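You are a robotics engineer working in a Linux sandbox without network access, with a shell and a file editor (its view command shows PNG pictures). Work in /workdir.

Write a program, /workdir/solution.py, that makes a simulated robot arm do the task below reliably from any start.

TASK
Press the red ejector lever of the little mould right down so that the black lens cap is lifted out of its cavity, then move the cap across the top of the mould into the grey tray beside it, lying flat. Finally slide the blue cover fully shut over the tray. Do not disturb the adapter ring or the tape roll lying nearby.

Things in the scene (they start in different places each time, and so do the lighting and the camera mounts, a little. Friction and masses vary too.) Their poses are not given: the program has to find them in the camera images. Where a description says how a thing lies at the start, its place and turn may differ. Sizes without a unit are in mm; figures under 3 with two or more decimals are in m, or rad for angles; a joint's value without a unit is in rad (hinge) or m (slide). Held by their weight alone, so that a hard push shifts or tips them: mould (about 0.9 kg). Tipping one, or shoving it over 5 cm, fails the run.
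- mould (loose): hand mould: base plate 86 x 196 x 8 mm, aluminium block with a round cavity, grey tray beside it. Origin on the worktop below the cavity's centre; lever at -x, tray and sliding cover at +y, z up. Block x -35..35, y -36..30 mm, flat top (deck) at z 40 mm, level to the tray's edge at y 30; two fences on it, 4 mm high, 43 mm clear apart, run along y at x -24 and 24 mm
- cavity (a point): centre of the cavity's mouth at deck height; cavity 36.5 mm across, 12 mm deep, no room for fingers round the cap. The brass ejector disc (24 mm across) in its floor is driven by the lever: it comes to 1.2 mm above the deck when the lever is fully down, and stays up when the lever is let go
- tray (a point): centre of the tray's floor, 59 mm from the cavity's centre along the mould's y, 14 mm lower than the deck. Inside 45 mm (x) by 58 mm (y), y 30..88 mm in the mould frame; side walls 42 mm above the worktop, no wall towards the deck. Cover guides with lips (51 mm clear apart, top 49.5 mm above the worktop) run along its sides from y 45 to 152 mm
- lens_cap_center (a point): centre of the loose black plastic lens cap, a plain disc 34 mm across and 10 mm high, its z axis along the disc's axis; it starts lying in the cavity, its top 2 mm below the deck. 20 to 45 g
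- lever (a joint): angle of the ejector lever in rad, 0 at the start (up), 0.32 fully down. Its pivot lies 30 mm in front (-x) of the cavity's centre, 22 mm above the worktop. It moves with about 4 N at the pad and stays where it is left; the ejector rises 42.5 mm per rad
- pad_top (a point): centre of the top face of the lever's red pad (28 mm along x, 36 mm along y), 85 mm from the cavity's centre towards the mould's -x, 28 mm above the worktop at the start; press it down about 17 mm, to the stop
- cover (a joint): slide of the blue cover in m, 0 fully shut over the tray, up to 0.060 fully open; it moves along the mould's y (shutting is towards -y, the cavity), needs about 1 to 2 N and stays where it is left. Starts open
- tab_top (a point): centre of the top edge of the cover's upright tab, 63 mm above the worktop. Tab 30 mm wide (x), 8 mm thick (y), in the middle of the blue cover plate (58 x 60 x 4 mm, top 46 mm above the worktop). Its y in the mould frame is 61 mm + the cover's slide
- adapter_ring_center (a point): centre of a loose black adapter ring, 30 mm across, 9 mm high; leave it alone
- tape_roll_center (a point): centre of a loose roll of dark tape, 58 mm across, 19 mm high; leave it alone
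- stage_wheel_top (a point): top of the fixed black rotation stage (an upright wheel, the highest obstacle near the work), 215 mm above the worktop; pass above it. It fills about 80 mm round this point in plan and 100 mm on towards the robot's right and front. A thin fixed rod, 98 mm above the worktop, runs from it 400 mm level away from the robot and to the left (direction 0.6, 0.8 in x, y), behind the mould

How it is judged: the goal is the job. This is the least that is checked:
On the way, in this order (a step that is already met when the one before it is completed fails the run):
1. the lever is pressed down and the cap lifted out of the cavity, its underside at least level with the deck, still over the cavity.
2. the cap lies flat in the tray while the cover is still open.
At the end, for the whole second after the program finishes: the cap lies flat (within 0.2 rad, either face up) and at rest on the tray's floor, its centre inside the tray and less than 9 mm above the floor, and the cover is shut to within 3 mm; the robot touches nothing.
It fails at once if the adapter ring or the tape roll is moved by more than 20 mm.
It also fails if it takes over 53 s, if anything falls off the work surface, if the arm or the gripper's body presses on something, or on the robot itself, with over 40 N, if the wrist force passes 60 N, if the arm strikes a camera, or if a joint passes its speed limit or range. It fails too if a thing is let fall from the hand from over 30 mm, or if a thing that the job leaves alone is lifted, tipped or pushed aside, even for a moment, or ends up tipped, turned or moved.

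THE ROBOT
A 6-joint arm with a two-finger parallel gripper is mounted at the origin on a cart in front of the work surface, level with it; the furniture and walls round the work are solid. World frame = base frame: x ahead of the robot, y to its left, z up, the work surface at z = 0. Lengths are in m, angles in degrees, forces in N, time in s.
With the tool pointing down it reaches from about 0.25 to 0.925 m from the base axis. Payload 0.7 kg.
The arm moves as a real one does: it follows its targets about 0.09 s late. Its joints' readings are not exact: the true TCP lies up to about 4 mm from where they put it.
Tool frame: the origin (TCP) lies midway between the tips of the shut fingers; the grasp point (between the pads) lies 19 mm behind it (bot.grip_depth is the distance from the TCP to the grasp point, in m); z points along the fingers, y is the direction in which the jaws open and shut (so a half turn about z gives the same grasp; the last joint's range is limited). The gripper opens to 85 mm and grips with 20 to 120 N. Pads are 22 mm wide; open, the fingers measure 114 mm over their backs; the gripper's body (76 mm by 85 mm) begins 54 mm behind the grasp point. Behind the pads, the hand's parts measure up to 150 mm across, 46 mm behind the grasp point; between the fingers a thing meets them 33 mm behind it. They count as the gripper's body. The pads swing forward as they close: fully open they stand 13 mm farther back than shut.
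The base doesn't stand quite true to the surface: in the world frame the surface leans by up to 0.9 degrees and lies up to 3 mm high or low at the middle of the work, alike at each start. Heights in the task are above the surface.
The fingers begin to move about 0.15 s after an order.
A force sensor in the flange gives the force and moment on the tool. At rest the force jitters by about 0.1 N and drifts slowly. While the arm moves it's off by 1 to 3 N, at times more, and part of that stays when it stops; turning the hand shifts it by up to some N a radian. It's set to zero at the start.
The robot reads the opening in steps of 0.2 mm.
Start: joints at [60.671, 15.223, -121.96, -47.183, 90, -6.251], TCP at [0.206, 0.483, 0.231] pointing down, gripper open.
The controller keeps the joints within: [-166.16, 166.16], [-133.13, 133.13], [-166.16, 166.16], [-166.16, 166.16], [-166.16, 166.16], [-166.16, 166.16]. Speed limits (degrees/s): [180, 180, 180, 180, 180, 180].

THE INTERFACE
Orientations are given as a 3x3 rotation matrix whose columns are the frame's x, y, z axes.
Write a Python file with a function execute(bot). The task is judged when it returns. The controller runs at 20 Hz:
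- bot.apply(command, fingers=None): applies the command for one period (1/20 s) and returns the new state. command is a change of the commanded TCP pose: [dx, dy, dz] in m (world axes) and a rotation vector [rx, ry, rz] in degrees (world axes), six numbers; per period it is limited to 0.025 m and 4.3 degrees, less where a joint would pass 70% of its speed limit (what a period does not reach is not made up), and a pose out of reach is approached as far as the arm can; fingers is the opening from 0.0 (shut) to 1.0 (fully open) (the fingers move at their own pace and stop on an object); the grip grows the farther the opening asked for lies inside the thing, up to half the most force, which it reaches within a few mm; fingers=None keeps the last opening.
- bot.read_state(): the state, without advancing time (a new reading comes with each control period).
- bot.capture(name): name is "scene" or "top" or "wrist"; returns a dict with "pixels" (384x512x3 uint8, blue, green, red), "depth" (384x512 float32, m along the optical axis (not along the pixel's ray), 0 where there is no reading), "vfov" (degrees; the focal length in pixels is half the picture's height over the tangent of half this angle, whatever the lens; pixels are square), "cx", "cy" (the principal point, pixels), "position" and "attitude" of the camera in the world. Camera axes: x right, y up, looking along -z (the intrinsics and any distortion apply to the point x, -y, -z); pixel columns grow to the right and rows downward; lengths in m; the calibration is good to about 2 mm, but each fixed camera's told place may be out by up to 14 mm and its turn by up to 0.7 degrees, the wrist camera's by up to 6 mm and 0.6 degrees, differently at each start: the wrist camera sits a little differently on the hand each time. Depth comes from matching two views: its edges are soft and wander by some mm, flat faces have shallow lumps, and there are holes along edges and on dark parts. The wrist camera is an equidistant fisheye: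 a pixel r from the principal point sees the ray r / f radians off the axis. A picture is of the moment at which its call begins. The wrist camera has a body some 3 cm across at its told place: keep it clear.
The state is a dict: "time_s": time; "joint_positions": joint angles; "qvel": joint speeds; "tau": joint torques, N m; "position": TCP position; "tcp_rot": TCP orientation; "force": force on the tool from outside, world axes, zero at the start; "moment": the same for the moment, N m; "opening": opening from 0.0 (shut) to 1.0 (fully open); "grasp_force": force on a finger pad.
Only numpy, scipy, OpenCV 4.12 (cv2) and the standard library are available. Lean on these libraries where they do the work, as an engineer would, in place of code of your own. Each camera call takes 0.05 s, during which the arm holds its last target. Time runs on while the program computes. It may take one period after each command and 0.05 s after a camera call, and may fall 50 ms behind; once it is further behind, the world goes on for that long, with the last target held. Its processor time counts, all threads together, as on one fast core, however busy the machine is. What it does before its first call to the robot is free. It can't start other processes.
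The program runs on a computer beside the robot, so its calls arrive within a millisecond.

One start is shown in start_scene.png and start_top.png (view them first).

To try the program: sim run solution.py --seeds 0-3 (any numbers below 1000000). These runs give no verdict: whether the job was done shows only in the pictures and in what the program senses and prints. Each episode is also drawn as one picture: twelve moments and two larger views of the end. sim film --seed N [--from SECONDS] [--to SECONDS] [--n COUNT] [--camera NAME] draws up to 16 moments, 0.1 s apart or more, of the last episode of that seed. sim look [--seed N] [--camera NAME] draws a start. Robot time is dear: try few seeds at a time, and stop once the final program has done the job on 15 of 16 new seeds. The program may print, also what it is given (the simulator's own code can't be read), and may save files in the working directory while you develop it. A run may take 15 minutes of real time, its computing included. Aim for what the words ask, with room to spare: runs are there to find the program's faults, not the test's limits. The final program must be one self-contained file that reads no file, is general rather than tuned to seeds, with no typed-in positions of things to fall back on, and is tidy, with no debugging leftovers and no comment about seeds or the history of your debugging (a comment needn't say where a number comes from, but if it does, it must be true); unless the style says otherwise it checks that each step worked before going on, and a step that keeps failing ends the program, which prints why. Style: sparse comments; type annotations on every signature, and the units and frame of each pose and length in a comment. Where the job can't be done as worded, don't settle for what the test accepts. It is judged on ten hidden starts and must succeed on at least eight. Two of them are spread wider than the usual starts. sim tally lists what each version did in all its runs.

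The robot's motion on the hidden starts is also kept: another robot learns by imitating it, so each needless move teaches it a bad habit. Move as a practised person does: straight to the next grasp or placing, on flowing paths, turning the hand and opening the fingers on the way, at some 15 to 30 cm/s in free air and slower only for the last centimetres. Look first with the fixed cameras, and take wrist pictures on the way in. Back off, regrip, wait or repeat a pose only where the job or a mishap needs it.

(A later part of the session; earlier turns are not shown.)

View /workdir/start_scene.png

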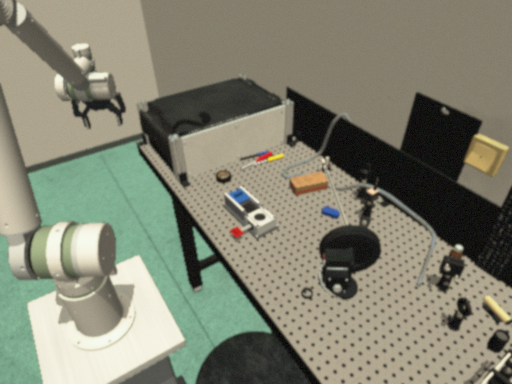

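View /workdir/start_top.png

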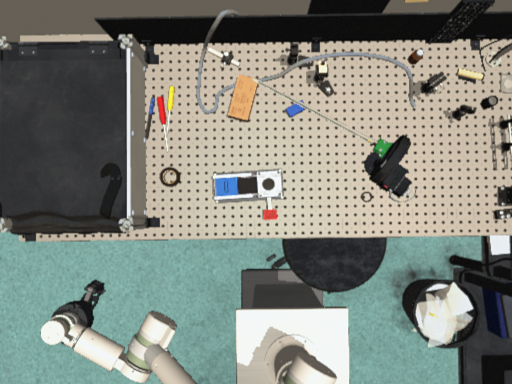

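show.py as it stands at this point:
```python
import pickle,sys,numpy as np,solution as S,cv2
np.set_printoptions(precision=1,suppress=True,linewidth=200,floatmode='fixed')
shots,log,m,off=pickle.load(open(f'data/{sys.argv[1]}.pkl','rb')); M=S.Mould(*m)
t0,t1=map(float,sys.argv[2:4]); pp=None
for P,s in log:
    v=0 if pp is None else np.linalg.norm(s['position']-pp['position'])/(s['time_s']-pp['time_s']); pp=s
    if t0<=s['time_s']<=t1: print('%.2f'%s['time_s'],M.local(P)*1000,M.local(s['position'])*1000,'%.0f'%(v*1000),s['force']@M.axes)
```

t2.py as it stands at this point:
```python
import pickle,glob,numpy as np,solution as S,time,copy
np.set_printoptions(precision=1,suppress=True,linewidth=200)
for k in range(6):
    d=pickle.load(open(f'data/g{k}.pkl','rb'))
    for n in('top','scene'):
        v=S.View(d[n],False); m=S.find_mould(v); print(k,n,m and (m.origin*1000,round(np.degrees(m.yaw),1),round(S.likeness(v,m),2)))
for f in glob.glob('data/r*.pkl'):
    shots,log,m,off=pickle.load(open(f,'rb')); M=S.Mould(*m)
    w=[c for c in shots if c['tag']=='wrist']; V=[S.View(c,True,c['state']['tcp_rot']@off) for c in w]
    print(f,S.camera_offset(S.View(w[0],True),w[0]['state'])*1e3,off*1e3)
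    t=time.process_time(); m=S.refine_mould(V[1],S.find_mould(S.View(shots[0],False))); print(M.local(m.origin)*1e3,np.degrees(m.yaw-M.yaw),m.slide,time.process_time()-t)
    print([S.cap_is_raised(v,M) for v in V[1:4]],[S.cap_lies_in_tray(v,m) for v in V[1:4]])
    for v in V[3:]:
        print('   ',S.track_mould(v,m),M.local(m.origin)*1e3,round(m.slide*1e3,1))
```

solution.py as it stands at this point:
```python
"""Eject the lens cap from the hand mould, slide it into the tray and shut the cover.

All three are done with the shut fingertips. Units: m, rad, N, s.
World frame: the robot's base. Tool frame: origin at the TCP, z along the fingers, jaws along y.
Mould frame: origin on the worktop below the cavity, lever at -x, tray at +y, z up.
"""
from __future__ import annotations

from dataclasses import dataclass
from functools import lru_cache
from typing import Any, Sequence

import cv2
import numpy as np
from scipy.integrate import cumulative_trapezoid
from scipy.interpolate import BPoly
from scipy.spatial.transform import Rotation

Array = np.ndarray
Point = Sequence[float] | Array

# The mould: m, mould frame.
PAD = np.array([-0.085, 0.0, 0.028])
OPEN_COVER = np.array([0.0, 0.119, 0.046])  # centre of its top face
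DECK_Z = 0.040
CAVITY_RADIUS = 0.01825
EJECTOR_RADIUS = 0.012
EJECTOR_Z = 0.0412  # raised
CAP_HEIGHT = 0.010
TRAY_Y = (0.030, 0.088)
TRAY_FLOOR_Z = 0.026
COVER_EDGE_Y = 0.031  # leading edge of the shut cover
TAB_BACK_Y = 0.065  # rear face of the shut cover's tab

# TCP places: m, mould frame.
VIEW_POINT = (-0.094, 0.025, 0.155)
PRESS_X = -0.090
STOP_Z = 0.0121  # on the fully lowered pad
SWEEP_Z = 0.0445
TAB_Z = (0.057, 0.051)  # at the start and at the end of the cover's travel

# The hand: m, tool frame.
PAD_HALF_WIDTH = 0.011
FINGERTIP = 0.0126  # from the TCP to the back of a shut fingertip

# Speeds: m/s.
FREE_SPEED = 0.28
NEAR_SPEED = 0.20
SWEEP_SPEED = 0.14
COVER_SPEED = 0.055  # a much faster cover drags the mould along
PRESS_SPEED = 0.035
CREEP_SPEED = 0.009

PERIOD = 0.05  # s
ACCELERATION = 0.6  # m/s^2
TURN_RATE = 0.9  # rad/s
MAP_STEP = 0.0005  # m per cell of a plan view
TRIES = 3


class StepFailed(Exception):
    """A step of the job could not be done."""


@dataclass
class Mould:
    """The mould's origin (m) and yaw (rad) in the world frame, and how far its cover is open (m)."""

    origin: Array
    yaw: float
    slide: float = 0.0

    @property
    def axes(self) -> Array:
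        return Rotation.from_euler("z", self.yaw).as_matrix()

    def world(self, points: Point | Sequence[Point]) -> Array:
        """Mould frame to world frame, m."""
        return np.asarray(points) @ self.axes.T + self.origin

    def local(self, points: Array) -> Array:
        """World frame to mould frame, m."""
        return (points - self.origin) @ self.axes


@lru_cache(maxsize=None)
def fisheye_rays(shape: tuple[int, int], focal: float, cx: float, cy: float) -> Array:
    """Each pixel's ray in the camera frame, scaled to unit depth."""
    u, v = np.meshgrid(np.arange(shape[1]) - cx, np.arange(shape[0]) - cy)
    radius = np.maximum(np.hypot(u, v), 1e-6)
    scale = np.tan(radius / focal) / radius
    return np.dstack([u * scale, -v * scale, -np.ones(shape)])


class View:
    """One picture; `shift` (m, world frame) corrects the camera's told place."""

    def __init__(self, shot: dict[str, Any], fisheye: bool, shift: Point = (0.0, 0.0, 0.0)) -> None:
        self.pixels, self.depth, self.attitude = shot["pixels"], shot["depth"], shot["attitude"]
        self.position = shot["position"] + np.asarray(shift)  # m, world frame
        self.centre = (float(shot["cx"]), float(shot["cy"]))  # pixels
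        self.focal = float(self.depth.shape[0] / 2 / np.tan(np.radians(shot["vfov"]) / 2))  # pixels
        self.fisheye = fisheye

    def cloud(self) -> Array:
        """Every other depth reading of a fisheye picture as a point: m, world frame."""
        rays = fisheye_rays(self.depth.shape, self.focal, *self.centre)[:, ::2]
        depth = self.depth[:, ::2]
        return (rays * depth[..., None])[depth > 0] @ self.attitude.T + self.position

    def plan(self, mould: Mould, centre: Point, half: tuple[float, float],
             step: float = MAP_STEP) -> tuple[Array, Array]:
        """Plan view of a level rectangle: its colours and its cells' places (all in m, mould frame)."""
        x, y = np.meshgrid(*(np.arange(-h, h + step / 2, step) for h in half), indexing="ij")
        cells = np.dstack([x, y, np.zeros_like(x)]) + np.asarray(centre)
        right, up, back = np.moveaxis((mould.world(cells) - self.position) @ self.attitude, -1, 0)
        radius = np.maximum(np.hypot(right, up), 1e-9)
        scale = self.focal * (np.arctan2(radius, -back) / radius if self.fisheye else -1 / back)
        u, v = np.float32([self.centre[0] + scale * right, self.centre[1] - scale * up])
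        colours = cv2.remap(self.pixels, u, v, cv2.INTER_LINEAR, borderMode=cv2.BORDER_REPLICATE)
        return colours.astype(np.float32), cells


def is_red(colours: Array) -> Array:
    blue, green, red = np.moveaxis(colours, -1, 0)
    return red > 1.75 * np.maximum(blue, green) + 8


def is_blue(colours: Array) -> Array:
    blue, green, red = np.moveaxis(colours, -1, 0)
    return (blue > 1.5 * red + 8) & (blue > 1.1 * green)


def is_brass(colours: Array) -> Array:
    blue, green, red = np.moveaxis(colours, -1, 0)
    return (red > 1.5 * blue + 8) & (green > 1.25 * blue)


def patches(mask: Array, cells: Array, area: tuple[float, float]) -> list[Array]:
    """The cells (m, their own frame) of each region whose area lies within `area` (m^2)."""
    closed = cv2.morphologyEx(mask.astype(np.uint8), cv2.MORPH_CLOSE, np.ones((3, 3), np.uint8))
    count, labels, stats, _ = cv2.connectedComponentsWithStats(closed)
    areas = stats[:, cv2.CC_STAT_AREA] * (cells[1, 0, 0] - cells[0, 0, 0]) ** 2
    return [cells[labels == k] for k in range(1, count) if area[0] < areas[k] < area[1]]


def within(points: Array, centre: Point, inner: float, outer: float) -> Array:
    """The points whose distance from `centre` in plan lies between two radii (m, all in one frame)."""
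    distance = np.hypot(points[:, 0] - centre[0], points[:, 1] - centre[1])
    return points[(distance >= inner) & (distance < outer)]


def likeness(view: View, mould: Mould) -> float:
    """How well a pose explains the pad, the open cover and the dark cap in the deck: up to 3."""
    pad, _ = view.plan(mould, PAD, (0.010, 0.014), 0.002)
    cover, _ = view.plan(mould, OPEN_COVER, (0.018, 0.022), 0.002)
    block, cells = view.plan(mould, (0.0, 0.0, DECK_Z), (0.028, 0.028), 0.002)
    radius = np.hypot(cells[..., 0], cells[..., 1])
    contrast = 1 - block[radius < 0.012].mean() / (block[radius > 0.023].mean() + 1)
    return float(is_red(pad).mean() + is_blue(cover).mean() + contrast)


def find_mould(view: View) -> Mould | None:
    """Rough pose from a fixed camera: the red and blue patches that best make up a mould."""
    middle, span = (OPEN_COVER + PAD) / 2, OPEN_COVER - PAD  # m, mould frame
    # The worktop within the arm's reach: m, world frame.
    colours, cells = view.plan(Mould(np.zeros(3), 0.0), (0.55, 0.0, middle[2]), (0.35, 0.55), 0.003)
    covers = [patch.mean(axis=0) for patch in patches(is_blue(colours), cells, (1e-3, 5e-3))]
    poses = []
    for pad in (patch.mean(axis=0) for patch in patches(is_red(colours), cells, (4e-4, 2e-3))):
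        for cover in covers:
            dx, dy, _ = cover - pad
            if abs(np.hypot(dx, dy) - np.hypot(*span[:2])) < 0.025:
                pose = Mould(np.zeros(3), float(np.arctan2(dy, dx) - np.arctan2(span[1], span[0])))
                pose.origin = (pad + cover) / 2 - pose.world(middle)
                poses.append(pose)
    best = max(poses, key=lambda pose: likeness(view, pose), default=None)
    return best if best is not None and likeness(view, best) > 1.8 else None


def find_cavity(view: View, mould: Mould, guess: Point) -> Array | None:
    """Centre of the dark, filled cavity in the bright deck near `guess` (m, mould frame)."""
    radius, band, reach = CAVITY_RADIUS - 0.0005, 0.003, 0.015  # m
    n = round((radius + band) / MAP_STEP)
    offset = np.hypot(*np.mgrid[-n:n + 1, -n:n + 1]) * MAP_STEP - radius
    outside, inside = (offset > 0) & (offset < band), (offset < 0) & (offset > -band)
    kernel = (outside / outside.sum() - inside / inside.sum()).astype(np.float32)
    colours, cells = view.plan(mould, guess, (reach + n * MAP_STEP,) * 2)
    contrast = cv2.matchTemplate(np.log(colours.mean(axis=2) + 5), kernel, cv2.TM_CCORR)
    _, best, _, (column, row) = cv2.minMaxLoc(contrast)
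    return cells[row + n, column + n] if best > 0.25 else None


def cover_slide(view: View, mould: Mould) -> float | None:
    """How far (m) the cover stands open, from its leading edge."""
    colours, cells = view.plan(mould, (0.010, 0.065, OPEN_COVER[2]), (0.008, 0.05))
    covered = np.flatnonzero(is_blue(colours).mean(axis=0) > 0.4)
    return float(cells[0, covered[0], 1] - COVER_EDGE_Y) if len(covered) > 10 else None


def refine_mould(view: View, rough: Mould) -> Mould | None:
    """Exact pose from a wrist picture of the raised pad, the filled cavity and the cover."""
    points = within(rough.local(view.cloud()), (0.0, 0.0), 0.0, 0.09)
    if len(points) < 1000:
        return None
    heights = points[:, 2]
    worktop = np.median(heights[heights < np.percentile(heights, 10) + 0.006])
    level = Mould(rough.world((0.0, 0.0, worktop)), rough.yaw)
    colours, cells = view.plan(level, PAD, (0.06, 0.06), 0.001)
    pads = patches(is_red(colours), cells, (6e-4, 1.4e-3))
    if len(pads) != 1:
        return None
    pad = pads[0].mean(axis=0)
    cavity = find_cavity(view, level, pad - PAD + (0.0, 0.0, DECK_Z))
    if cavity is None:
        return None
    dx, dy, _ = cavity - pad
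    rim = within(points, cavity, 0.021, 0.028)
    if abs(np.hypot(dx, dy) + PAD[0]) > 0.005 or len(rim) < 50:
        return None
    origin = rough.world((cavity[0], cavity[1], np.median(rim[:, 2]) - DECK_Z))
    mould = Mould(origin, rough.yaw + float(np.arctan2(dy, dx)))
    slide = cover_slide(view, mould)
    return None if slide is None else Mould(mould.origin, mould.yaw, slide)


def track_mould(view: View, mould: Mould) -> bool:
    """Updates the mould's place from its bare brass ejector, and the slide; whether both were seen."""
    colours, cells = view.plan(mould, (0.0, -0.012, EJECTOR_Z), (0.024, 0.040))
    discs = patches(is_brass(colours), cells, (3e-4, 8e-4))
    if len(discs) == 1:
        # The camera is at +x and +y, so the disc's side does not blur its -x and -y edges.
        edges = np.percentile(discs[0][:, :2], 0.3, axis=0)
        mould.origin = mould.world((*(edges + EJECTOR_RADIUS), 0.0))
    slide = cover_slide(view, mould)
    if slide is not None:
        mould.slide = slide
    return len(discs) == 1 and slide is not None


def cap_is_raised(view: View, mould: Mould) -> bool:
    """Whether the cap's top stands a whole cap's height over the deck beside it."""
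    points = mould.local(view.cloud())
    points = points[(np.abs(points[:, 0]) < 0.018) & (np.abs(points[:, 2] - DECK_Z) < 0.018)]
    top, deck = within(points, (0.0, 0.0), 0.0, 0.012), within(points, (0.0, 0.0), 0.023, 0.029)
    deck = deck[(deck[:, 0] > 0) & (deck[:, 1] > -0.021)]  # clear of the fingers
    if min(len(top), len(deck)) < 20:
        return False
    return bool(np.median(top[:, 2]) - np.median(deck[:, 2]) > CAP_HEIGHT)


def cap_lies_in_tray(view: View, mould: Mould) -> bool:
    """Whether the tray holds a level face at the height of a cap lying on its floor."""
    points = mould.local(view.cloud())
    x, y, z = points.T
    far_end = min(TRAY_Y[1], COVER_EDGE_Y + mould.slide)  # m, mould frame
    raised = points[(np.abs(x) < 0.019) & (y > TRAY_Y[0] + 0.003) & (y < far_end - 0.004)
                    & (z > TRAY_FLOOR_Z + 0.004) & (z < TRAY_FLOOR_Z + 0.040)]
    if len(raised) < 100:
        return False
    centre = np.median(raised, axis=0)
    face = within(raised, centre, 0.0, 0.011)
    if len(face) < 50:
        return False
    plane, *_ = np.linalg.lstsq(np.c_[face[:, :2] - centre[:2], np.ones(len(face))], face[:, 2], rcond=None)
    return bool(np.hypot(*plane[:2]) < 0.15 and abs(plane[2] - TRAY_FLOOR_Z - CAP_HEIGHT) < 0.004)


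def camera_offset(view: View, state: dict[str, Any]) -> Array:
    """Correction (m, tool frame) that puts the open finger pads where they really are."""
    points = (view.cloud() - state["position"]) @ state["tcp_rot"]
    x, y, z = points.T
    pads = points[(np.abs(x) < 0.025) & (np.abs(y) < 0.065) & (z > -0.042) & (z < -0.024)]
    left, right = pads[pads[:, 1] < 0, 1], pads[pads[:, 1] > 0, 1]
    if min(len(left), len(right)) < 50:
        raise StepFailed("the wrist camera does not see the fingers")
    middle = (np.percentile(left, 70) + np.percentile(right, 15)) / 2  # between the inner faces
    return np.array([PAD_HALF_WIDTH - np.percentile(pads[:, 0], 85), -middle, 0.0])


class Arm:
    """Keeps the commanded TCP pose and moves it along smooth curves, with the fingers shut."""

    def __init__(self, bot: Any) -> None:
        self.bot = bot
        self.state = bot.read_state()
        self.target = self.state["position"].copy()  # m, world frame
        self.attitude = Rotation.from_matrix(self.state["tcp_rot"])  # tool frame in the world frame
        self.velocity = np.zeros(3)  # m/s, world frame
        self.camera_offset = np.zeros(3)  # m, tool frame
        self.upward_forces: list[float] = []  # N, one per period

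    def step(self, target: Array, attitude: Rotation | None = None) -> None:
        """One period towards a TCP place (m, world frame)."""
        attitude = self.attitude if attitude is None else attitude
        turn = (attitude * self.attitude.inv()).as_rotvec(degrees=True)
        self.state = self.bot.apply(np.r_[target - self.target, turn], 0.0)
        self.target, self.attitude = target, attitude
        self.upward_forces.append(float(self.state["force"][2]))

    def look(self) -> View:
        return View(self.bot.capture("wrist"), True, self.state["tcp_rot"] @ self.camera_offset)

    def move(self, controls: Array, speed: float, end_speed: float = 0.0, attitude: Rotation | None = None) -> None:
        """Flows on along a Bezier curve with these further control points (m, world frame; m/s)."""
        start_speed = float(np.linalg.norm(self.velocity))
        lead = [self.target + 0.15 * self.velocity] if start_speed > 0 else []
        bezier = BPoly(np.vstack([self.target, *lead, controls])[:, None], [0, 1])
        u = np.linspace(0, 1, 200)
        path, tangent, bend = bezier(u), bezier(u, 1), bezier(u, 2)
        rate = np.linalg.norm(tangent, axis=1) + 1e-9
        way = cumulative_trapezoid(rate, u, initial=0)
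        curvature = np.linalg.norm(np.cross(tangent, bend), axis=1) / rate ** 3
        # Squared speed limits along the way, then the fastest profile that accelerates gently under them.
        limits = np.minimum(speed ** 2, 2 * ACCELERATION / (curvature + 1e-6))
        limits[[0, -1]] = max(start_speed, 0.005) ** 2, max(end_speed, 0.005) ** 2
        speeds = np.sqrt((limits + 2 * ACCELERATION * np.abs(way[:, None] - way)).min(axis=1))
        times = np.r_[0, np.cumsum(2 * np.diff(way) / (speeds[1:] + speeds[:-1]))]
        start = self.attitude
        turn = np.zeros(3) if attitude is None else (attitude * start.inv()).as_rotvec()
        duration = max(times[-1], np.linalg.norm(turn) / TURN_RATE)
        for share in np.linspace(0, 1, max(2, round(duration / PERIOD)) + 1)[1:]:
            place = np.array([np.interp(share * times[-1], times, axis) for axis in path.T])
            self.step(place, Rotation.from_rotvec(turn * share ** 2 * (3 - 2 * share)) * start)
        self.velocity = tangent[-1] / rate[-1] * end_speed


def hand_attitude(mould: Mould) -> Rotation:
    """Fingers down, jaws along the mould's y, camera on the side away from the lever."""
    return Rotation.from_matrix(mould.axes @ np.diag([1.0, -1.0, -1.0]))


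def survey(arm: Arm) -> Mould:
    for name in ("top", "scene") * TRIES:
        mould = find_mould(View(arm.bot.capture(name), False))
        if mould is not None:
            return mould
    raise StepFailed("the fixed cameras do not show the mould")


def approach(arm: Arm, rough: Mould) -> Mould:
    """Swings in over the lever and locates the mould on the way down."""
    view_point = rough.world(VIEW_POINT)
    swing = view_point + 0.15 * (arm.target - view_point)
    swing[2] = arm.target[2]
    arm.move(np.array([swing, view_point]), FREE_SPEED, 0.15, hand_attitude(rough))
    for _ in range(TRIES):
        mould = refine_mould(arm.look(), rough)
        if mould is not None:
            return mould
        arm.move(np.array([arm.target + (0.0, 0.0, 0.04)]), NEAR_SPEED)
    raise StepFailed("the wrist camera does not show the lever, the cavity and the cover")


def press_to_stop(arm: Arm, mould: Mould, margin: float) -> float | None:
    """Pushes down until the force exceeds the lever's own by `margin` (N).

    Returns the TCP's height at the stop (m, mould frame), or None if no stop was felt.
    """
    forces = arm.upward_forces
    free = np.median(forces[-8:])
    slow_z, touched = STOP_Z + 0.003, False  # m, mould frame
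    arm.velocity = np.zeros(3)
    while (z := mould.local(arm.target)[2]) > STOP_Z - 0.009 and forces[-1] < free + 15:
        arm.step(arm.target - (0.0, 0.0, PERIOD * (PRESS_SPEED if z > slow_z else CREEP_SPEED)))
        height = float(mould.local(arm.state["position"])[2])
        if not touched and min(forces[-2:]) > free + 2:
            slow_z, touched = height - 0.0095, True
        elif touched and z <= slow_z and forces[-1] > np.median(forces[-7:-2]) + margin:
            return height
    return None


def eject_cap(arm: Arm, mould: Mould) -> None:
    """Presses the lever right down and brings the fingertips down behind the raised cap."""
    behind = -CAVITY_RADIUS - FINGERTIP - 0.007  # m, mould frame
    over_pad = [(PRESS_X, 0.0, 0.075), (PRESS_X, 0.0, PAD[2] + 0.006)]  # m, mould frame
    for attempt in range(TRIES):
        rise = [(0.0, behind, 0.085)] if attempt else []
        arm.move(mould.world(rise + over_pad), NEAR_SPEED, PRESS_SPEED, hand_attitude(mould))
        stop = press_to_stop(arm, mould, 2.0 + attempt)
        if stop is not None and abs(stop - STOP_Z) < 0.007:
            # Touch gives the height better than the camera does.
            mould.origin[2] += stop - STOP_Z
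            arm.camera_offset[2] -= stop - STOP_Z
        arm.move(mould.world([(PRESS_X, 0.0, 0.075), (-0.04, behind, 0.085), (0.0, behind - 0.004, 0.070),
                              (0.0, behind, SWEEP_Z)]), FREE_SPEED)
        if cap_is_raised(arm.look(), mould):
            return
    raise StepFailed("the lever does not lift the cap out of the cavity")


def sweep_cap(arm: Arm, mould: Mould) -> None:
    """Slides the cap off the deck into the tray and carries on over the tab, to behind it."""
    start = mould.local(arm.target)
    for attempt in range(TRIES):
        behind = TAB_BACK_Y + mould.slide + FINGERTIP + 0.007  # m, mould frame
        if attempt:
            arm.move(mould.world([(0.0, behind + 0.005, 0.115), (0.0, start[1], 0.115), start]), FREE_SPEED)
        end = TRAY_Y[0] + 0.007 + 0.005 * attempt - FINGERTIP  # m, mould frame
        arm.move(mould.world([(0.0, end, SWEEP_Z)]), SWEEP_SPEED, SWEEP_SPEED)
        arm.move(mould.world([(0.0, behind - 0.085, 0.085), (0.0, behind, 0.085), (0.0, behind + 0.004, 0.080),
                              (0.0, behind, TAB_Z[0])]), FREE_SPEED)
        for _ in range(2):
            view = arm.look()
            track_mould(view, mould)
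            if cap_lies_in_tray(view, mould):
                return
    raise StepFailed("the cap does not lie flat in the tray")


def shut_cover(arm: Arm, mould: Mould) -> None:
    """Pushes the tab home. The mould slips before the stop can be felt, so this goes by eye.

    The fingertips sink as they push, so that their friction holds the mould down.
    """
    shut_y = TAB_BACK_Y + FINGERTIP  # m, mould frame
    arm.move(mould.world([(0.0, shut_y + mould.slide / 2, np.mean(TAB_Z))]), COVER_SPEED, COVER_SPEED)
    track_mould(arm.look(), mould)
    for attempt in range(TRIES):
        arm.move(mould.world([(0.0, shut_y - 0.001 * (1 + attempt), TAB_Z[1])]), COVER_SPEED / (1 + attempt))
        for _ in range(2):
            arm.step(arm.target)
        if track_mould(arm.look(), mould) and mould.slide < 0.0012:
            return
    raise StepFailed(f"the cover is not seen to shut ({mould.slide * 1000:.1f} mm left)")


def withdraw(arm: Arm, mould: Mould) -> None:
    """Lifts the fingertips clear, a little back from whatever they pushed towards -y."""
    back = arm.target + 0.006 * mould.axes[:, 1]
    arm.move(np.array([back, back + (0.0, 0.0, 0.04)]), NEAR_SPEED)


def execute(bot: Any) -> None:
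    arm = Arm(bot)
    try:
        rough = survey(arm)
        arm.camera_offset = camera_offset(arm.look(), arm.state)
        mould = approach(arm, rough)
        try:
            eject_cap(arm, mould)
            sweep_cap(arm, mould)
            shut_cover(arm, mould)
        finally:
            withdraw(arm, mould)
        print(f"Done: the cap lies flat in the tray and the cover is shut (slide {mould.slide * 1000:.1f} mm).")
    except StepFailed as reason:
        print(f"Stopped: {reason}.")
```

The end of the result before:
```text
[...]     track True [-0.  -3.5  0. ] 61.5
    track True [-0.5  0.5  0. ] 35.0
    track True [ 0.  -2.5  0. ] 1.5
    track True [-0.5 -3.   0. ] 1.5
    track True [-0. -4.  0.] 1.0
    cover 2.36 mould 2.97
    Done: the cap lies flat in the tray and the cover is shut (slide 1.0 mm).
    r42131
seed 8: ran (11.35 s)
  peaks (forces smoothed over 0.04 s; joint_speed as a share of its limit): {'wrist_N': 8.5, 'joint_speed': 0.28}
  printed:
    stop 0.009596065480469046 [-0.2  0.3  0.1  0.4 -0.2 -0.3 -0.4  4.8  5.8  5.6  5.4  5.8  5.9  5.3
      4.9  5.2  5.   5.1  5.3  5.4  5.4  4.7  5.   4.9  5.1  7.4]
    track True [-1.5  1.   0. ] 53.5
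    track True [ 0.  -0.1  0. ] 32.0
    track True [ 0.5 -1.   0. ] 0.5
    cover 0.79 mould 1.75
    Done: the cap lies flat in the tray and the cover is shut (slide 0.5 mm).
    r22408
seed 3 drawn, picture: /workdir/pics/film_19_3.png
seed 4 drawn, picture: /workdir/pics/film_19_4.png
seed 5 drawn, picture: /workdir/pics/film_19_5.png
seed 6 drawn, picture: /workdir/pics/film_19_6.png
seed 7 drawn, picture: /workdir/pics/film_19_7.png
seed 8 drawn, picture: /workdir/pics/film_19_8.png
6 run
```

```bash
cd /workdir; cat > ortho.py <<'E'
import pickle,sys,numpy as np,cv2,solution as S
rows=[]
for n in sys.argv[1:]:
    shots,log,m,off=pickle.load(open(f'data/{n}.pkl','rb')); M=S.Mould(*m); ims=[]
    w=[c for c in shots if c['tag']=='wrist']
    for c,z in((w[1],.041),(w[3],.041),(w[5],.041),(w[-1],.041)):
        v=S.View(c,True,c['state']['tcp_rot']@off); col,cells=v.plan(M,(0,.04,z),(.035,.07),.0003)
        im=(255*(col/255)**.6).astype(np.uint8).copy()
        for y in(0,.030,.031): im[::3,round((y+.03)/.0003)]=(0,0,255)
        ims.append(im)
    rows.append(np.hstack(ims))
cv2.imwrite('a.png',np.vstack(rows))
E
python3 ortho.py r50583 r46626 r23715 r27989 r42131 r22408; python3 show.py r42131 6.2 9.5
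cat > zc.py <<'E'
import pickle,glob,numpy as np,cv2,solution as S
rows=[]
for f in sorted(glob.glob('data/r*.pkl')):
    shots,log,m,off=pickle.load(open(f,'rb'))
    c=[c for c in shots if c['tag']=='wrist'][0]; s=c['state']
    P=(S.View(c,True).cloud()-s['position'])@s['tcp_rot']; P=(P+off*[1,1,0])*1e3
    x,y,z=P.T
    a=z[(abs(x)<9)&(abs(y+42.5)<1)&(z>-70)&(z<0)]
    b=z[(abs(x-11)<1)&(abs(abs(y)-46)<2)&(z>-75)&(z<0)]
    k=z[(abs(x)<15)&(abs(y)<30)&(z<-40)]
    e=z[(x>15)&(x<45)&(abs(y)<30)&(z<-40)]
    o=off[2]*1e3
    print(f,round(o,1),(np.percentile(a,[2,10,50])+o).round(1),(np.percentile(b,[2,10,50,90])+o).round(1),len(k),len(e),len(e) and (np.percentile(e,[10,50,90])+o).round(1))
E
python3 zc.py
```

View /workdir/a.png

```text
6.20 [  1.0 157.1  57.0] [ -0.1 158.3  59.1] 77 [-0.3 -2.5  0.2]
6.30 [  1.0 156.1  56.9] [  0.3 158.6  56.5] 26 [-0.9 -3.7  0.9]
6.35 [  1.0 153.6  56.7] [  0.7 158.8  56.9] 12 [-0.1 -3.7  0.9]
6.40 [  1.0 150.8  56.5] [  1.0 158.5  57.0] 9 [ 0.0 -2.4  1.0]
6.45 [  1.0 148.0  56.3] [  0.7 156.3  56.2] 48 [ 0.7 -2.3  1.0]
6.50 [  1.0 145.2  56.1] [  0.1 152.9  54.8] 73 [-0.3 -2.2  0.9]
6.55 [  1.0 142.4  55.9] [ -0.2 149.3  53.9] 75 [-0.2 -2.5  0.0]
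6.60 [  1.0 139.7  55.7] [ -0.1 146.0  53.8] 65 [-0.7 -2.2  1.1]
6.65 [  1.0 136.9  55.5] [  0.0 142.9  54.0] 64 [ 0.5 -0.9  0.7]
6.70 [  1.0 134.1  55.3] [  0.3 139.8  54.3] 62 [-1.2 -1.7 -0.5]
6.75 [  1.0 131.3  55.1] [  0.6 136.8  54.6] 61 [-1.2 -2.8 -0.4]
6.80 [  1.0 128.5  54.8] [  0.8 133.8  54.8] 60 [-0.9 -2.6  0.3]
6.85 [  1.0 125.7  54.6] [  0.9 130.9  54.9] 59 [-0.5 -2.2  0.1]
6.90 [  1.0 122.9  54.4] [  0.9 128.0  54.9] 58 [-1.3 -1.3  0.1]
6.95 [  1.0 120.1  54.2] [  1.0 125.1  54.8] 57 [-2.4 -2.0  0.9]
7.00 [  1.0 117.3  54.0] [  1.0 122.3  54.8] 56 [-1.7 -1.6  0.8]
7.10 [  1.0 114.6  53.8] [  1.2 117.8  54.6] 46 [-1.5 -1.7  1.8]
7.15 [  1.0 111.8  53.5] [  1.3 116.2  54.6] 31 [-2.2 -1.7  1.9]
7.20 [  0.9 109.0  53.3] [  1.3 114.0  54.5] 44 [-1.9 -1.5  2.6]
7.25 [  0.9 106.2  53.0] [  1.3 111.4  54.3] 53 [-1.2 -1.9  2.4]
7.30 [  0.8 103.5  52.7] [  1.4 108.6  54.1] 56 [-0.3 -1.2  3.5]
7.35 [  0.8 100.7  52.5] [  1.4 105.7  53.9] 57 [ 0.3 -0.6  2.3]
7.40 [ 0.7 97.9 52.2] [  1.4 102.9  53.7] 57 [-0.7 -1.1  2.1]
7.45 [ 0.7 95.1 51.9] [  1.4 100.1  53.4] 57 [-0.2 -1.7  2.4]
7.50 [ 0.6 92.4 51.6] [ 1.3 97.2 53.1] 57 [-0.7 -1.9  2.7]
7.55 [ 0.6 89.6 51.4] [ 1.3 94.4 52.8] 57 [-0.0 -2.2  3.0]
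7.60 [ 0.5 87.1 51.1] [ 1.1 91.6 52.4] 57 [ 0.6 -0.4  1.9]
7.65 [ 0.5 86.1 51.0] [ 0.8 89.0 51.8] 54 [1.3 3.4 1.5]
7.70 [ 0.5 86.1 51.0] [ 0.8 87.2 51.6] 37 [ 0.0 -0.5  2.2]
7.75 [ 0.5 86.1 51.0] [ 0.7 86.3 51.5] 17 [ 0.0 -0.4  1.6]
7.85 [ 0.5 85.1 51.0] [ 0.7 86.3 51.6] 1 [-0.1  0.2  1.8]
7.90 [ 0.5 83.6 51.0] [ 0.7 86.2 51.6] 2 [-0.0  1.2  1.6]
7.95 [ 0.5 82.6 51.0] [ 0.6 85.3 51.6] 17 [-0.2  0.5  2.0]
8.00 [ 0.5 82.6 51.0] [ 0.5 84.1 51.5] 24 [-0.1 -0.8  2.5]
8.05 [ 0.5 82.6 51.0] [ 0.5 83.3 51.5] 17 [ 0.2 -0.7  2.1]
8.15 [ 0.4 81.9 51.0] [ 0.5 82.9 51.5] 3 [-0.4  0.1  1.3]
8.20 [ 0.3 81.0 51.0] [ 0.5 82.7 51.5] 4 [-0.0 -0.2  1.5]
8.25 [ 0.2 80.2 51.0] [ 0.4 82.2 51.5] 12 [ 0.3 -0.7  1.0]
8.30 [ 0.1 79.3 51.0] [ 0.3 81.3 51.5] 18 [ 0.4 -1.0  1.4]
8.35 [ 0.0 78.6 51.0] [ 0.2 80.3 51.5] 19 [ 1.6 -0.6  1.1]
8.40 [ 0.0 78.6 51.0] [ 0.1 79.4 51.5] 18 [ 0.0 -0.4  1.5]
8.45 [ 0.0 78.6 51.0] [ 0.1 78.9 51.5] 11 [ 0.2 -0.4  1.8]
8.55 [ 0.0 78.1 51.0] [ 0.1 78.8 51.5] 1 [ 0.4 -0.6  1.9]
8.60 [ 0.0 77.6 51.0] [ 0.1 78.8 51.5] 1 [ 0.2 -0.4  1.9]
8.65 [ 0.0 77.1 51.0] [ 0.1 78.4 51.5] 7 [ 0.0 -0.2  2.3]
8.70 [ 0.0 76.6 51.0] [ 0.1 77.9 51.5] 10 [ 0.2 -0.4  1.6]
8.75 [ 0.0 76.1 51.0] [ 0.0 77.3 51.5] 12 [ 0.2 -0.4  1.5]
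8.80 [ 0.0 75.6 51.0] [ 0.0 76.8 51.5] 11 [-0.1 -0.1  1.2]
8.85 [ 0.0 75.1 51.0] [ 0.0 76.2 51.5] 11 [0.2 0.3 1.1]
8.90 [ 0.0 74.6 51.0] [ 0.0 75.7 51.5] 11 [-0.0 -0.4  1.1]
8.95 [ 0.0 74.1 51.0] [ 0.0 75.2 51.5] 10 [ 0.0 -0.2  1.5]
9.00 [ 0.0 73.6 51.0] [ 0.0 74.7 51.5] 10 [-0.1  0.7  1.4]
9.05 [ 0.0 73.1 51.0] [ 0.0 74.2 51.5] 10 [0.1 0.7 1.2]
9.10 [ 0.0 72.6 51.0] [ 0.0 73.7 51.5] 10 [0.2 0.3 0.3]
9.15 [ 0.0 72.1 51.0] [ 0.1 73.2 51.5] 10 [0.1 0.1 1.1]
9.20 [ 0.0 71.6 51.0] [ 0.1 72.7 51.5] 10 [-0.1  0.2  1.2]
9.25 [ 0.0 72.1 51.0] [ 0.1 72.2 51.5] 10 [-0.3 -0.3  0.8]
9.30 [ 0.0 72.6 51.0] [ 0.1 72.0 51.4] 3 [-0.5 -0.7  1.4]
9.35 [ 0.0 73.1 51.0] [ 0.1 72.0 51.4] 0 [-0.5 -0.6  1.3]
9.40 [ 0.0 73.6 51.0] [ 0.1 72.0 51.4] 0 [-0.6 -0.8  1.1]
9.45 [ 0.0 74.1 51.0] [ 0.1 72.0 51.4] 0 [-0.7 -0.6  1.0]
9.50 [ 0.0 74.6 51.0] [ 0.1 72.0 51.4] 0 [-0.7 -0.8  1.2]
data/r22408.pkl 2.5 [-50.1 -47.9 -35.1] [-70.9 -64.9 -44.2 -25.2] 2421 2304 [-96.5 -88.8 -80.1]
data/r23715.pkl -2.1 [-50.5 -48.1 -33.3] [-72.8 -68.5 -44.3 -25.3] 3261 4175 [-102.9  -96.4  -84. ]
data/r27989.pkl 4.8 [-52.8 -49.8 -36.6] [-68.4 -62.5 -43.7 -24.8] 2248 2146 [-95.3 -87.8 -80. ]
data/r36296.pkl -2.4 [-52.1 -49.9 -37. ] [-73.7 -69.4 -46.7 -26.6] 2122 2268 [-98.1 -90.3 -82.3]
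data/r42131.pkl -0.5 [-53.4 -50.1 -34.9] [-73.8 -67.8 -45.  -27.4] 2472 2729 [-100.2  -92.5  -83.8]
data/r42828.pkl 1.6 [-52.6 -49.5 -35.9] [-72.1 -64.5 -43.8 -25.7] 2285 2361 [-97.1 -89.2 -80.4]
data/r46626.pkl -5.3 [-51.9 -49.5 -36.2] [-73.5 -66.2 -45.4 -26.6] 3298 4013 [-103.9  -96.8  -85. ]
data/r50583.pkl 3.2 [-52.7 -49.8 -36.1] [-70.5 -63.2 -43.3 -24.6] 2720 2772 [-96.8 -89.4 -80.7]
data/r52999.pkl 1.0 [-52.5 -50.7 -38.6] [-71.4 -67.1 -44.  -25.3] 2172 1826 [-95.3 -88.4 -81.1]
```

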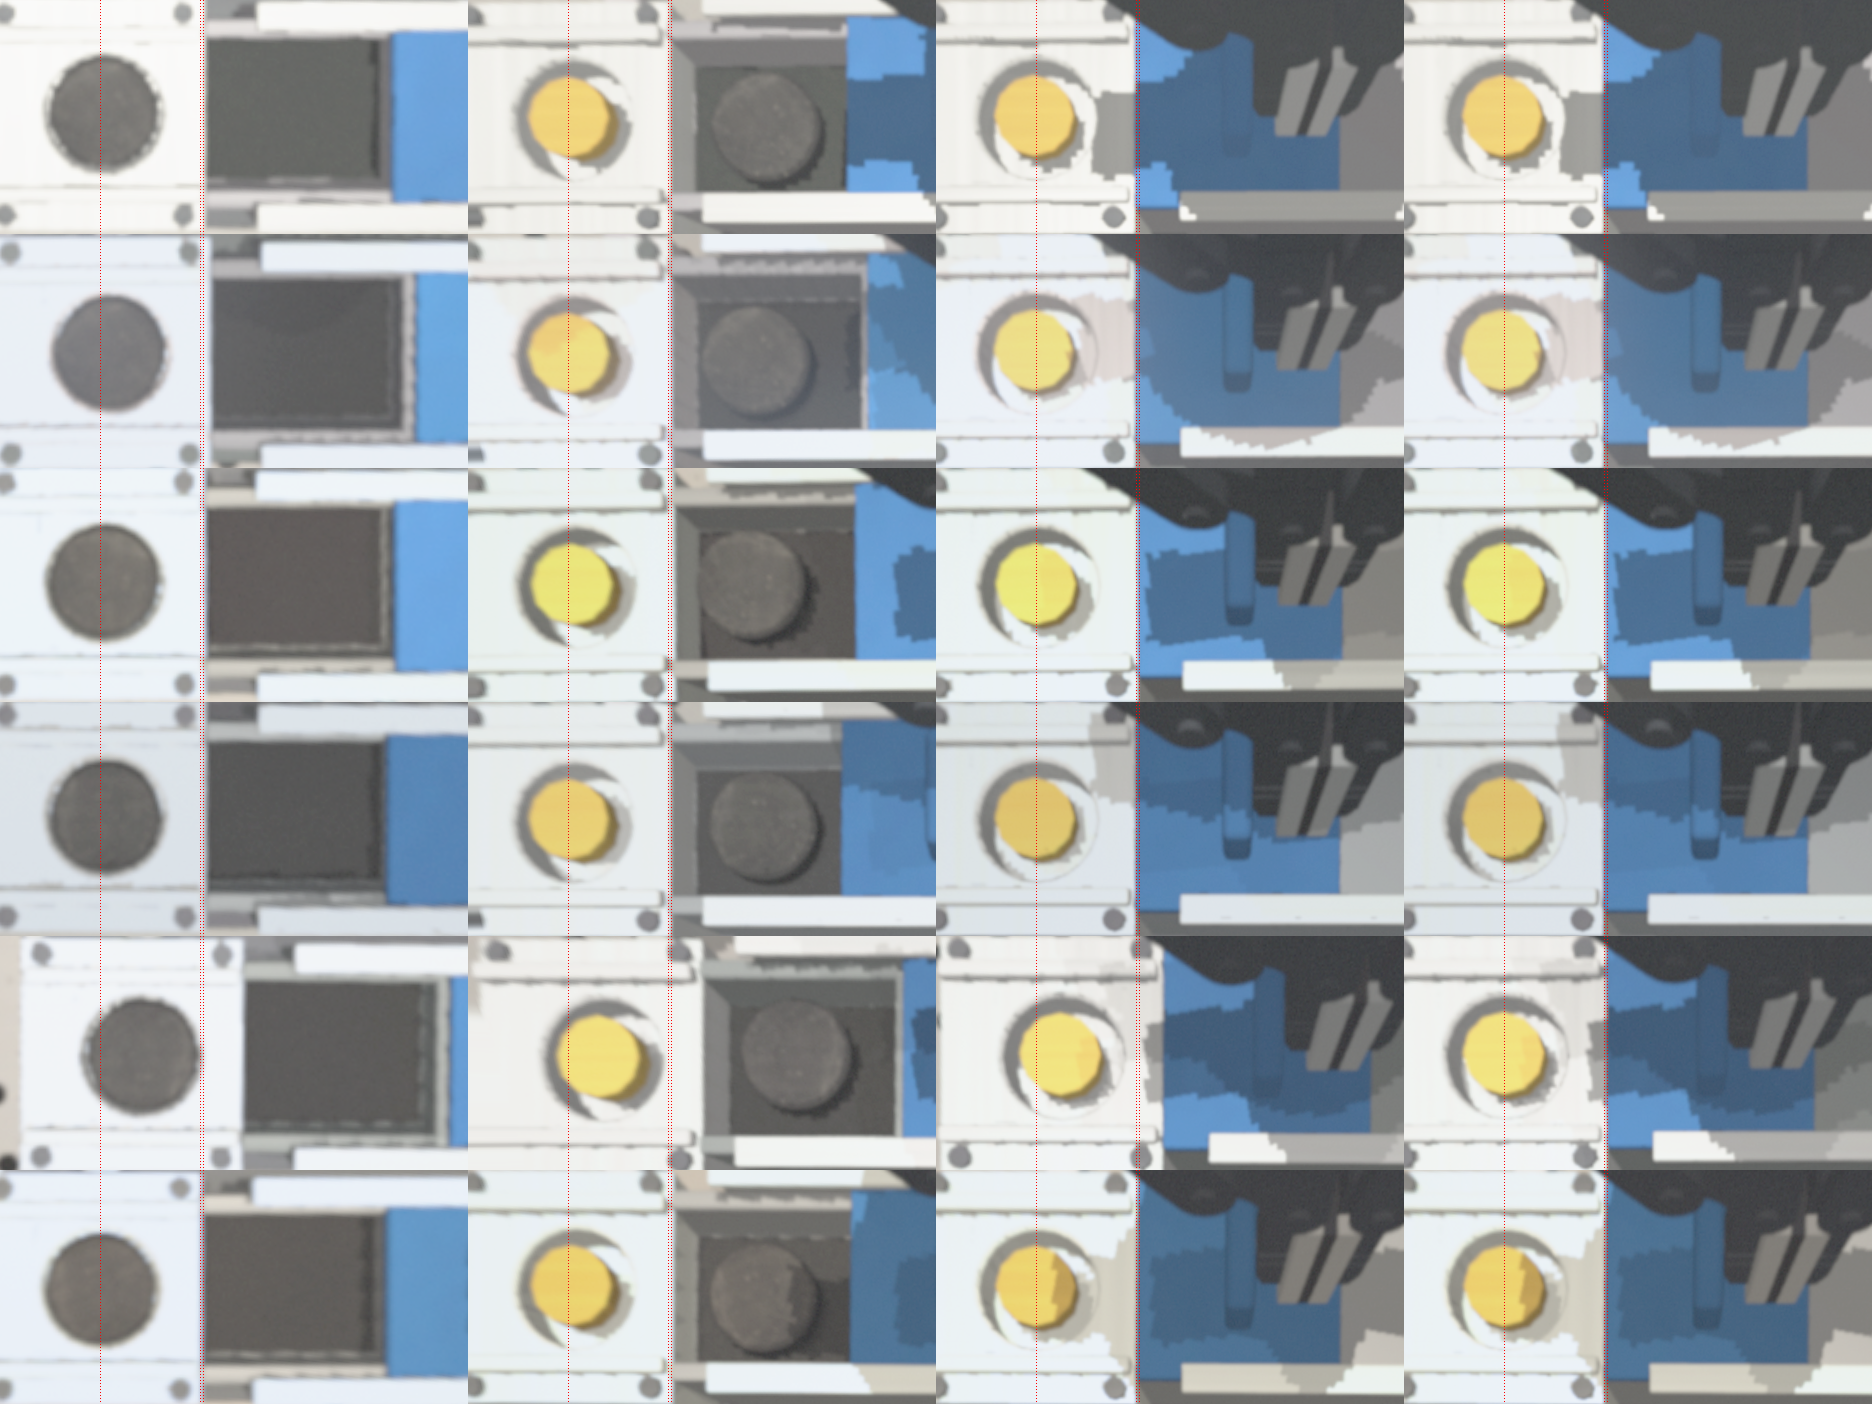

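```bash
cd /workdir; python3 - <<'E'
s=open('solution.py').read()
def rep(a,b):
    global s
    assert s.count(a)==1,a
    s=s.replace(a,b)
rep('''    covered = np.flatnonzero(is_blue(colours).mean(axis=0) > 0.4)
    return float(cells[0, covered[0], 1] - COVER_EDGE_Y) if len(covered) > 10 else None
''','''    covered = np.flatnonzero(is_blue(colours).mean(axis=0) > 0.4)
    if len(covered) < 10:
        return None
    blueness = (colours[..., 0] - colours[..., 2]).mean(axis=0)
    return rising_edge(blueness, cells[0, :, 1], covered[0]) - COVER_EDGE_Y
''')
rep('''def within(''','''def rising_edge(profile: Array, places: Array, near: int) -> float:
    """The place (m, frame of `places`) near an index where a profile is halfway up its step."""
    window = slice(max(near - 6, 0), near + 5)
    values = np.maximum.accumulate(profile[window])
    return float(np.interp((values[0] + values[-1]) / 2, values, places[window]))


def within(''')
rep('''        edges = np.percentile(discs[0][:, :2], 0.3, axis=0)
        mould.origin = mould.world((*(edges + EJECTOR_RADIUS), 0.0))
''','''        x, y = np.percentile(discs[0][:, :2], 0.3, axis=0)
        across = np.abs(cells[:, 0, 0] - x - EJECTOR_RADIUS) < 0.002
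        yellowness = (colours[across, :, 2] - colours[across, :, 0]).mean(axis=0)
        y = rising_edge(yellowness, cells[0, :, 1], np.searchsorted(cells[0, :, 1], y))
        mould.origin = mould.world((x + EJECTOR_RADIUS, y + EJECTOR_RADIUS, 0.0))
''')
rep('''    return np.array([PAD_HALF_WIDTH - np.percentile(pads[:, 0], 85), -middle, 0.0])
''','''    side = np.percentile(pads[:, 0], 85) - PAD_HALF_WIDTH
    face = z[(np.abs(x - side) < 0.009) & (np.abs(y - middle + OPEN_PAD_Y) < 0.001) & (z > -0.07) & (z < 0)]
    return -np.array([side, middle, np.percentile(face, 10) - OPEN_PAD_TOP_Z])
''')
rep('''PAD_HALF_WIDTH = 0.011
''','''PAD_HALF_WIDTH = 0.011
OPEN_PAD_Y = 0.0425
OPEN_PAD_TOP_Z = -0.0495
''')
rep("FINGERTIP = 0.0126","FINGERTIP = 0.013")
rep("SWEEP_SPEED = 0.14","SWEEP_SPEED = 0.15")
rep("behind = -CAVITY_RADIUS - FINGERTIP - 0.007","behind = -CAVITY_RADIUS - FINGERTIP - 0.009")
rep("mould.slide + FINGERTIP + 0.007","mould.slide + FINGERTIP + 0.009")
rep('''    arm.move(mould.world([(0.0, shut_y + mould.slide / 2''','''    start = mould.origin.copy()  # m, world frame
    arm.move(mould.world([(0.0, shut_y + mould.slide / 2''')
rep('''        arm.move(mould.world([(0.0, shut_y - 0.001 * (1 + attempt), TAB_Z[1])]), COVER_SPEED / (1 + attempt))
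''','''        dragged = np.linalg.norm(mould.origin - start)  # m
        if dragged + mould.slide > 0.045 and dragged > 0.010:
            raise StepFailed("the mould slides instead of its cover")
        speed = COVER_SPEED / (3 if attempt or dragged > 0.004 else 1)
        arm.move(mould.world([(0.0, shut_y - 0.0012, TAB_Z[1])]), speed)
''')
rep("mould.slide < 0.0012","mould.slide < 0.0015")
open('solution.py','w').write(s)
E
cat > t2.py <<'E'
import pickle,glob,numpy as np,solution as S,time,copy
np.set_printoptions(precision=1,suppress=True,linewidth=200)
for f in sorted(glob.glob('data/r*.pkl')):
    shots,log,m,off=pickle.load(open(f,'rb')); M=S.Mould(*m)
    w=[c for c in shots if c['tag']=='wrist']; V=[S.View(c,True,c['state']['tcp_rot']@off) for c in w]
    m=S.refine_mould(V[1],S.find_mould(S.View(shots[0],False)))
    print(f,(S.camera_offset(S.View(w[0],True),w[0]['state'])-off)*1e3,round(m.slide*1e3,1),[S.cap_is_raised(v,m) for v in V[1:4]],end=' ')
    for v in V[3:]:
        print(int(S.track_mould(v,m)),round(m.slide*1e3,1),end=' | ')
    print()
    T=np.array([s['time_s'] for _,s in log]); print('     gaps',[(round(float(T[i]),2),round(float(T[i+1]-T[i]),2)) for i in np.flatnonzero(np.diff(T)>.06)][:7],T[0])
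E
python3 t2.py; python3 show.py r46626 1.4 3.3
```

```text
data/r22408.pkl [ 0.   0.  -1.6] 53.1 [False, True, False] 1 53.4 | 1 32.3 | 1 -0.1 | 
     gaps [(2.25, 0.1), (5.3, 0.1), (6.7, 0.1), (7.4, 0.1), (8.1, 0.1)] 0.15
data/r23715.pkl [-0.   0.  -1.4] 54.8 [False, True, False] 1 55.0 | 1 32.1 | 1 0.3 | 
     gaps [(2.1, 0.1), (4.95, 0.1), (6.35, 0.1), (7.05, 0.1), (7.75, 0.1)] 0.15
data/r27989.pkl [ 0.  -0.   0.3] 51.9 [False, True, False] 1 51.6 | 1 31.4 | 1 0.1 | 
     gaps [(2.4, 0.1), (5.55, 0.1), (6.95, 0.1), (7.65, 0.1), (8.35, 0.1)] 0.15
data/r36296.pkl [ 0.  -0.   0.4] 58.9 [False, True, False] 1 60.4 | 1 60.6 | 1 32.5 | 1 10.2 | 1 9.9 | 1 7.7 | 1 5.6 | 1 3.6 | 1 1.7 | 1 0.2 | 1 0.2 | 1 0.2 | 1 0.2 | 
     gaps [(1.9, 0.1), (4.8, 0.1), (6.25, 0.1), (6.5, 0.1), (7.4, 0.1), (8.1, 0.1), (8.35, 0.1)] 0.15
data/r42131.pkl [-0.  -0.   0.6] 60.0 [False, True, False] 1 61.6 | 1 34.8 | 1 0.8 | 1 0.9 | 1 0.8 | 
     gaps [(1.85, 0.1), (4.75, 0.1), (6.2, 0.1), (7.0, 0.1), (7.75, 0.1), (8.05, 0.1), (8.45, 0.1)] 0.15
data/r42828.pkl [-0. -0.  0.] 53.0 [False, True, False] 1 52.3 | 1 52.4 | 1 33.5 | 1 11.6 | 1 11.4 | 1 9.3 | 1 7.1 | 1 5.0 | 1 3.0 | 1 1.1 | 1 -0.2 | 1 -0.2 | 1 -0.1 | 
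     gaps [(2.1, 0.1), (5.25, 0.1), (6.65, 0.1), (6.9, 0.1), (7.7, 0.1), (8.4, 0.1), (8.65, 0.1)] 0.15
data/r46626.pkl [-0.  0.  0.] 59.4 [False, True, False] 1 59.7 | 1 35.7 | 1 0.2 | 
     gaps [(1.8, 0.1), (4.65, 0.1), (6.1, 0.1), (6.9, 0.1), (7.65, 0.1)] 0.15
data/r50583.pkl [0.  0.  0.3] 53.8 [False, True, False] 1 53.3 | 1 32.0 | 1 -0.3 | 
     gaps [(1.9, 0.1), (4.85, 0.1), (6.25, 0.1), (6.95, 0.1), (7.65, 0.1)] 0.15
data/r52999.pkl [-0.   0.   1.2] 58.3 [False, True, False] 1 57.9 | 1 2.9 | 
     gaps [(2.1, 0.1), (5.2, 0.1), (6.65, 0.1)] 0.15
1.40 [-160.8   89.3  201.0] [-176.7  107.2  211.2] 279 [ 0.2  4.2 -1.7]
1.45 [-151.1   79.9  196.9] [-166.8   97.8  208.2] 280 [ 1.3  5.6 -0.8]
1.50 [-141.6   70.6  192.1] [-157.0   88.4  204.6] 282 [ 0.8  4.8 -3.0]
1.55 [-132.3   61.6  186.7] [-147.3   79.1  200.3] 282 [-0.8  3.8 -0.7]
1.60 [-123.4   52.9  180.4] [-137.8   69.9  195.4] 282 [-0.9  4.2  0.6]
1.65 [-115.5   45.3  173.7] [-128.4   61.1  189.8] 281 [-1.0  2.7  1.1]
1.70 [-109.1   39.0  166.9] [-119.8   52.8  183.5] 271 [-0.4  4.5 -0.6]
1.75 [-103.9   34.0  160.2] [-112.3   45.4  176.7] 250 [ 1.8  3.3 -0.1]
1.80 [-100.1   30.2  153.9] [-106.2   39.3  169.7] 222 [ 0.8  4.3 -0.0]
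1.90 [-97.2  26.9 146.5] [-99.6  31.6 157.9] 156 [-0.4  5.7  0.2]
1.95 [-95.1  23.5 137.4] [-97.1  30.0 154.5] 90 [-1.3  5.6  2.5]
2.00 [-93.5  20.4 127.7] [-94.2  27.9 148.9] 134 [0.2 5.1 2.7]
2.05 [-92.3  17.6 117.9] [-92.1  25.0 140.3] 185 [-0.6  5.9  1.8]
2.10 [-91.4  15.0 107.9] [-90.8  21.9 130.4] 211 [-0.9  4.3  1.6]
2.15 [-90.7  12.6  97.9] [-89.8  19.0 120.1] 215 [-1.7  6.9  0.8]
2.20 [-90.2  10.4  87.9] [-89.0  16.4 109.8] 212 [-0.3  5.6  0.8]
2.25 [-89.8   8.4  77.8] [-88.2  14.0  99.6] 210 [-0.6  4.5  0.3]
2.30 [-89.5   6.6  67.6] [-87.7  11.9  89.5] 208 [-0.3  5.5 -0.3]
2.35 [-89.2   5.1  57.5] [-87.2  10.0  79.3] 208 [ 1.3  5.6 -0.5]
2.40 [-89.1   4.1  48.6] [-86.9   8.3  69.1] 207 [ 0.5  5.0 -1.3]
2.45 [-89.0   3.5  41.3] [-86.8   6.9  59.1] 200 [0.3 4.6 1.1]
2.50 [-89.0   3.1  35.5] [-87.0   5.8  50.2] 180 [ 0.7  4.2 -1.0]
2.55 [-89.0   3.0  31.3] [-87.2   5.1  42.8] 148 [-0.5  4.1 -0.4]
2.60 [-89.0   3.0  28.7] [-87.4   4.7  37.2] 113 [-1.0  4.7 -0.1]
2.65 [-89.0   3.0  27.0] [-87.5   4.6  33.3] 79 [-0.5  4.9  1.0]
2.70 [-89.0   3.0  25.2] [-87.5   4.5  30.7] 50 [-0.4  5.2 -0.2]
2.75 [-89.0   3.0  23.5] [-87.4   4.6  29.0] 36 [-1.2  5.1  2.9]
2.80 [-89.0   3.0  21.7] [-87.5   4.6  27.5] 30 [-2.4  5.3  6.1]
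2.85 [-89.0   3.0  20.0] [-87.6   4.5  25.8] 33 [-1.9  6.2  5.9]
2.90 [-89.0   3.0  18.2] [-87.7   4.5  24.0] 37 [-1.2  7.1  6.7]
2.95 [-89.0   3.0  16.5] [-87.8   4.5  22.2] 35 [-0.4  8.1  5.8]
3.00 [-89.0   3.0  16.0] [-87.8   4.4  20.6] 33 [1.2 7.3 5.2]
3.05 [-89.0   3.0  15.6] [-88.0   4.3  19.3] 26 [1.8 6.2 4.7]
3.10 [-89.0   3.0  15.1] [-88.1   4.2  18.4] 17 [1.8 6.3 5.4]
3.15 [-89.0   3.0  14.7] [-88.3   4.1  17.8] 13 [1.8 7.2 5.9]
3.20 [-89.0   3.0  14.2] [-88.5   4.0  17.2] 14 [2.8 6.8 5.3]
3.25 [-89.0   3.0  13.8] [-88.6   3.8  16.5] 15 [2.1 7.5 4.9]
3.30 [-89.0   3.0  13.3] [-88.8   3.6  15.8] 15 [2.5 7.4 6.3]
```

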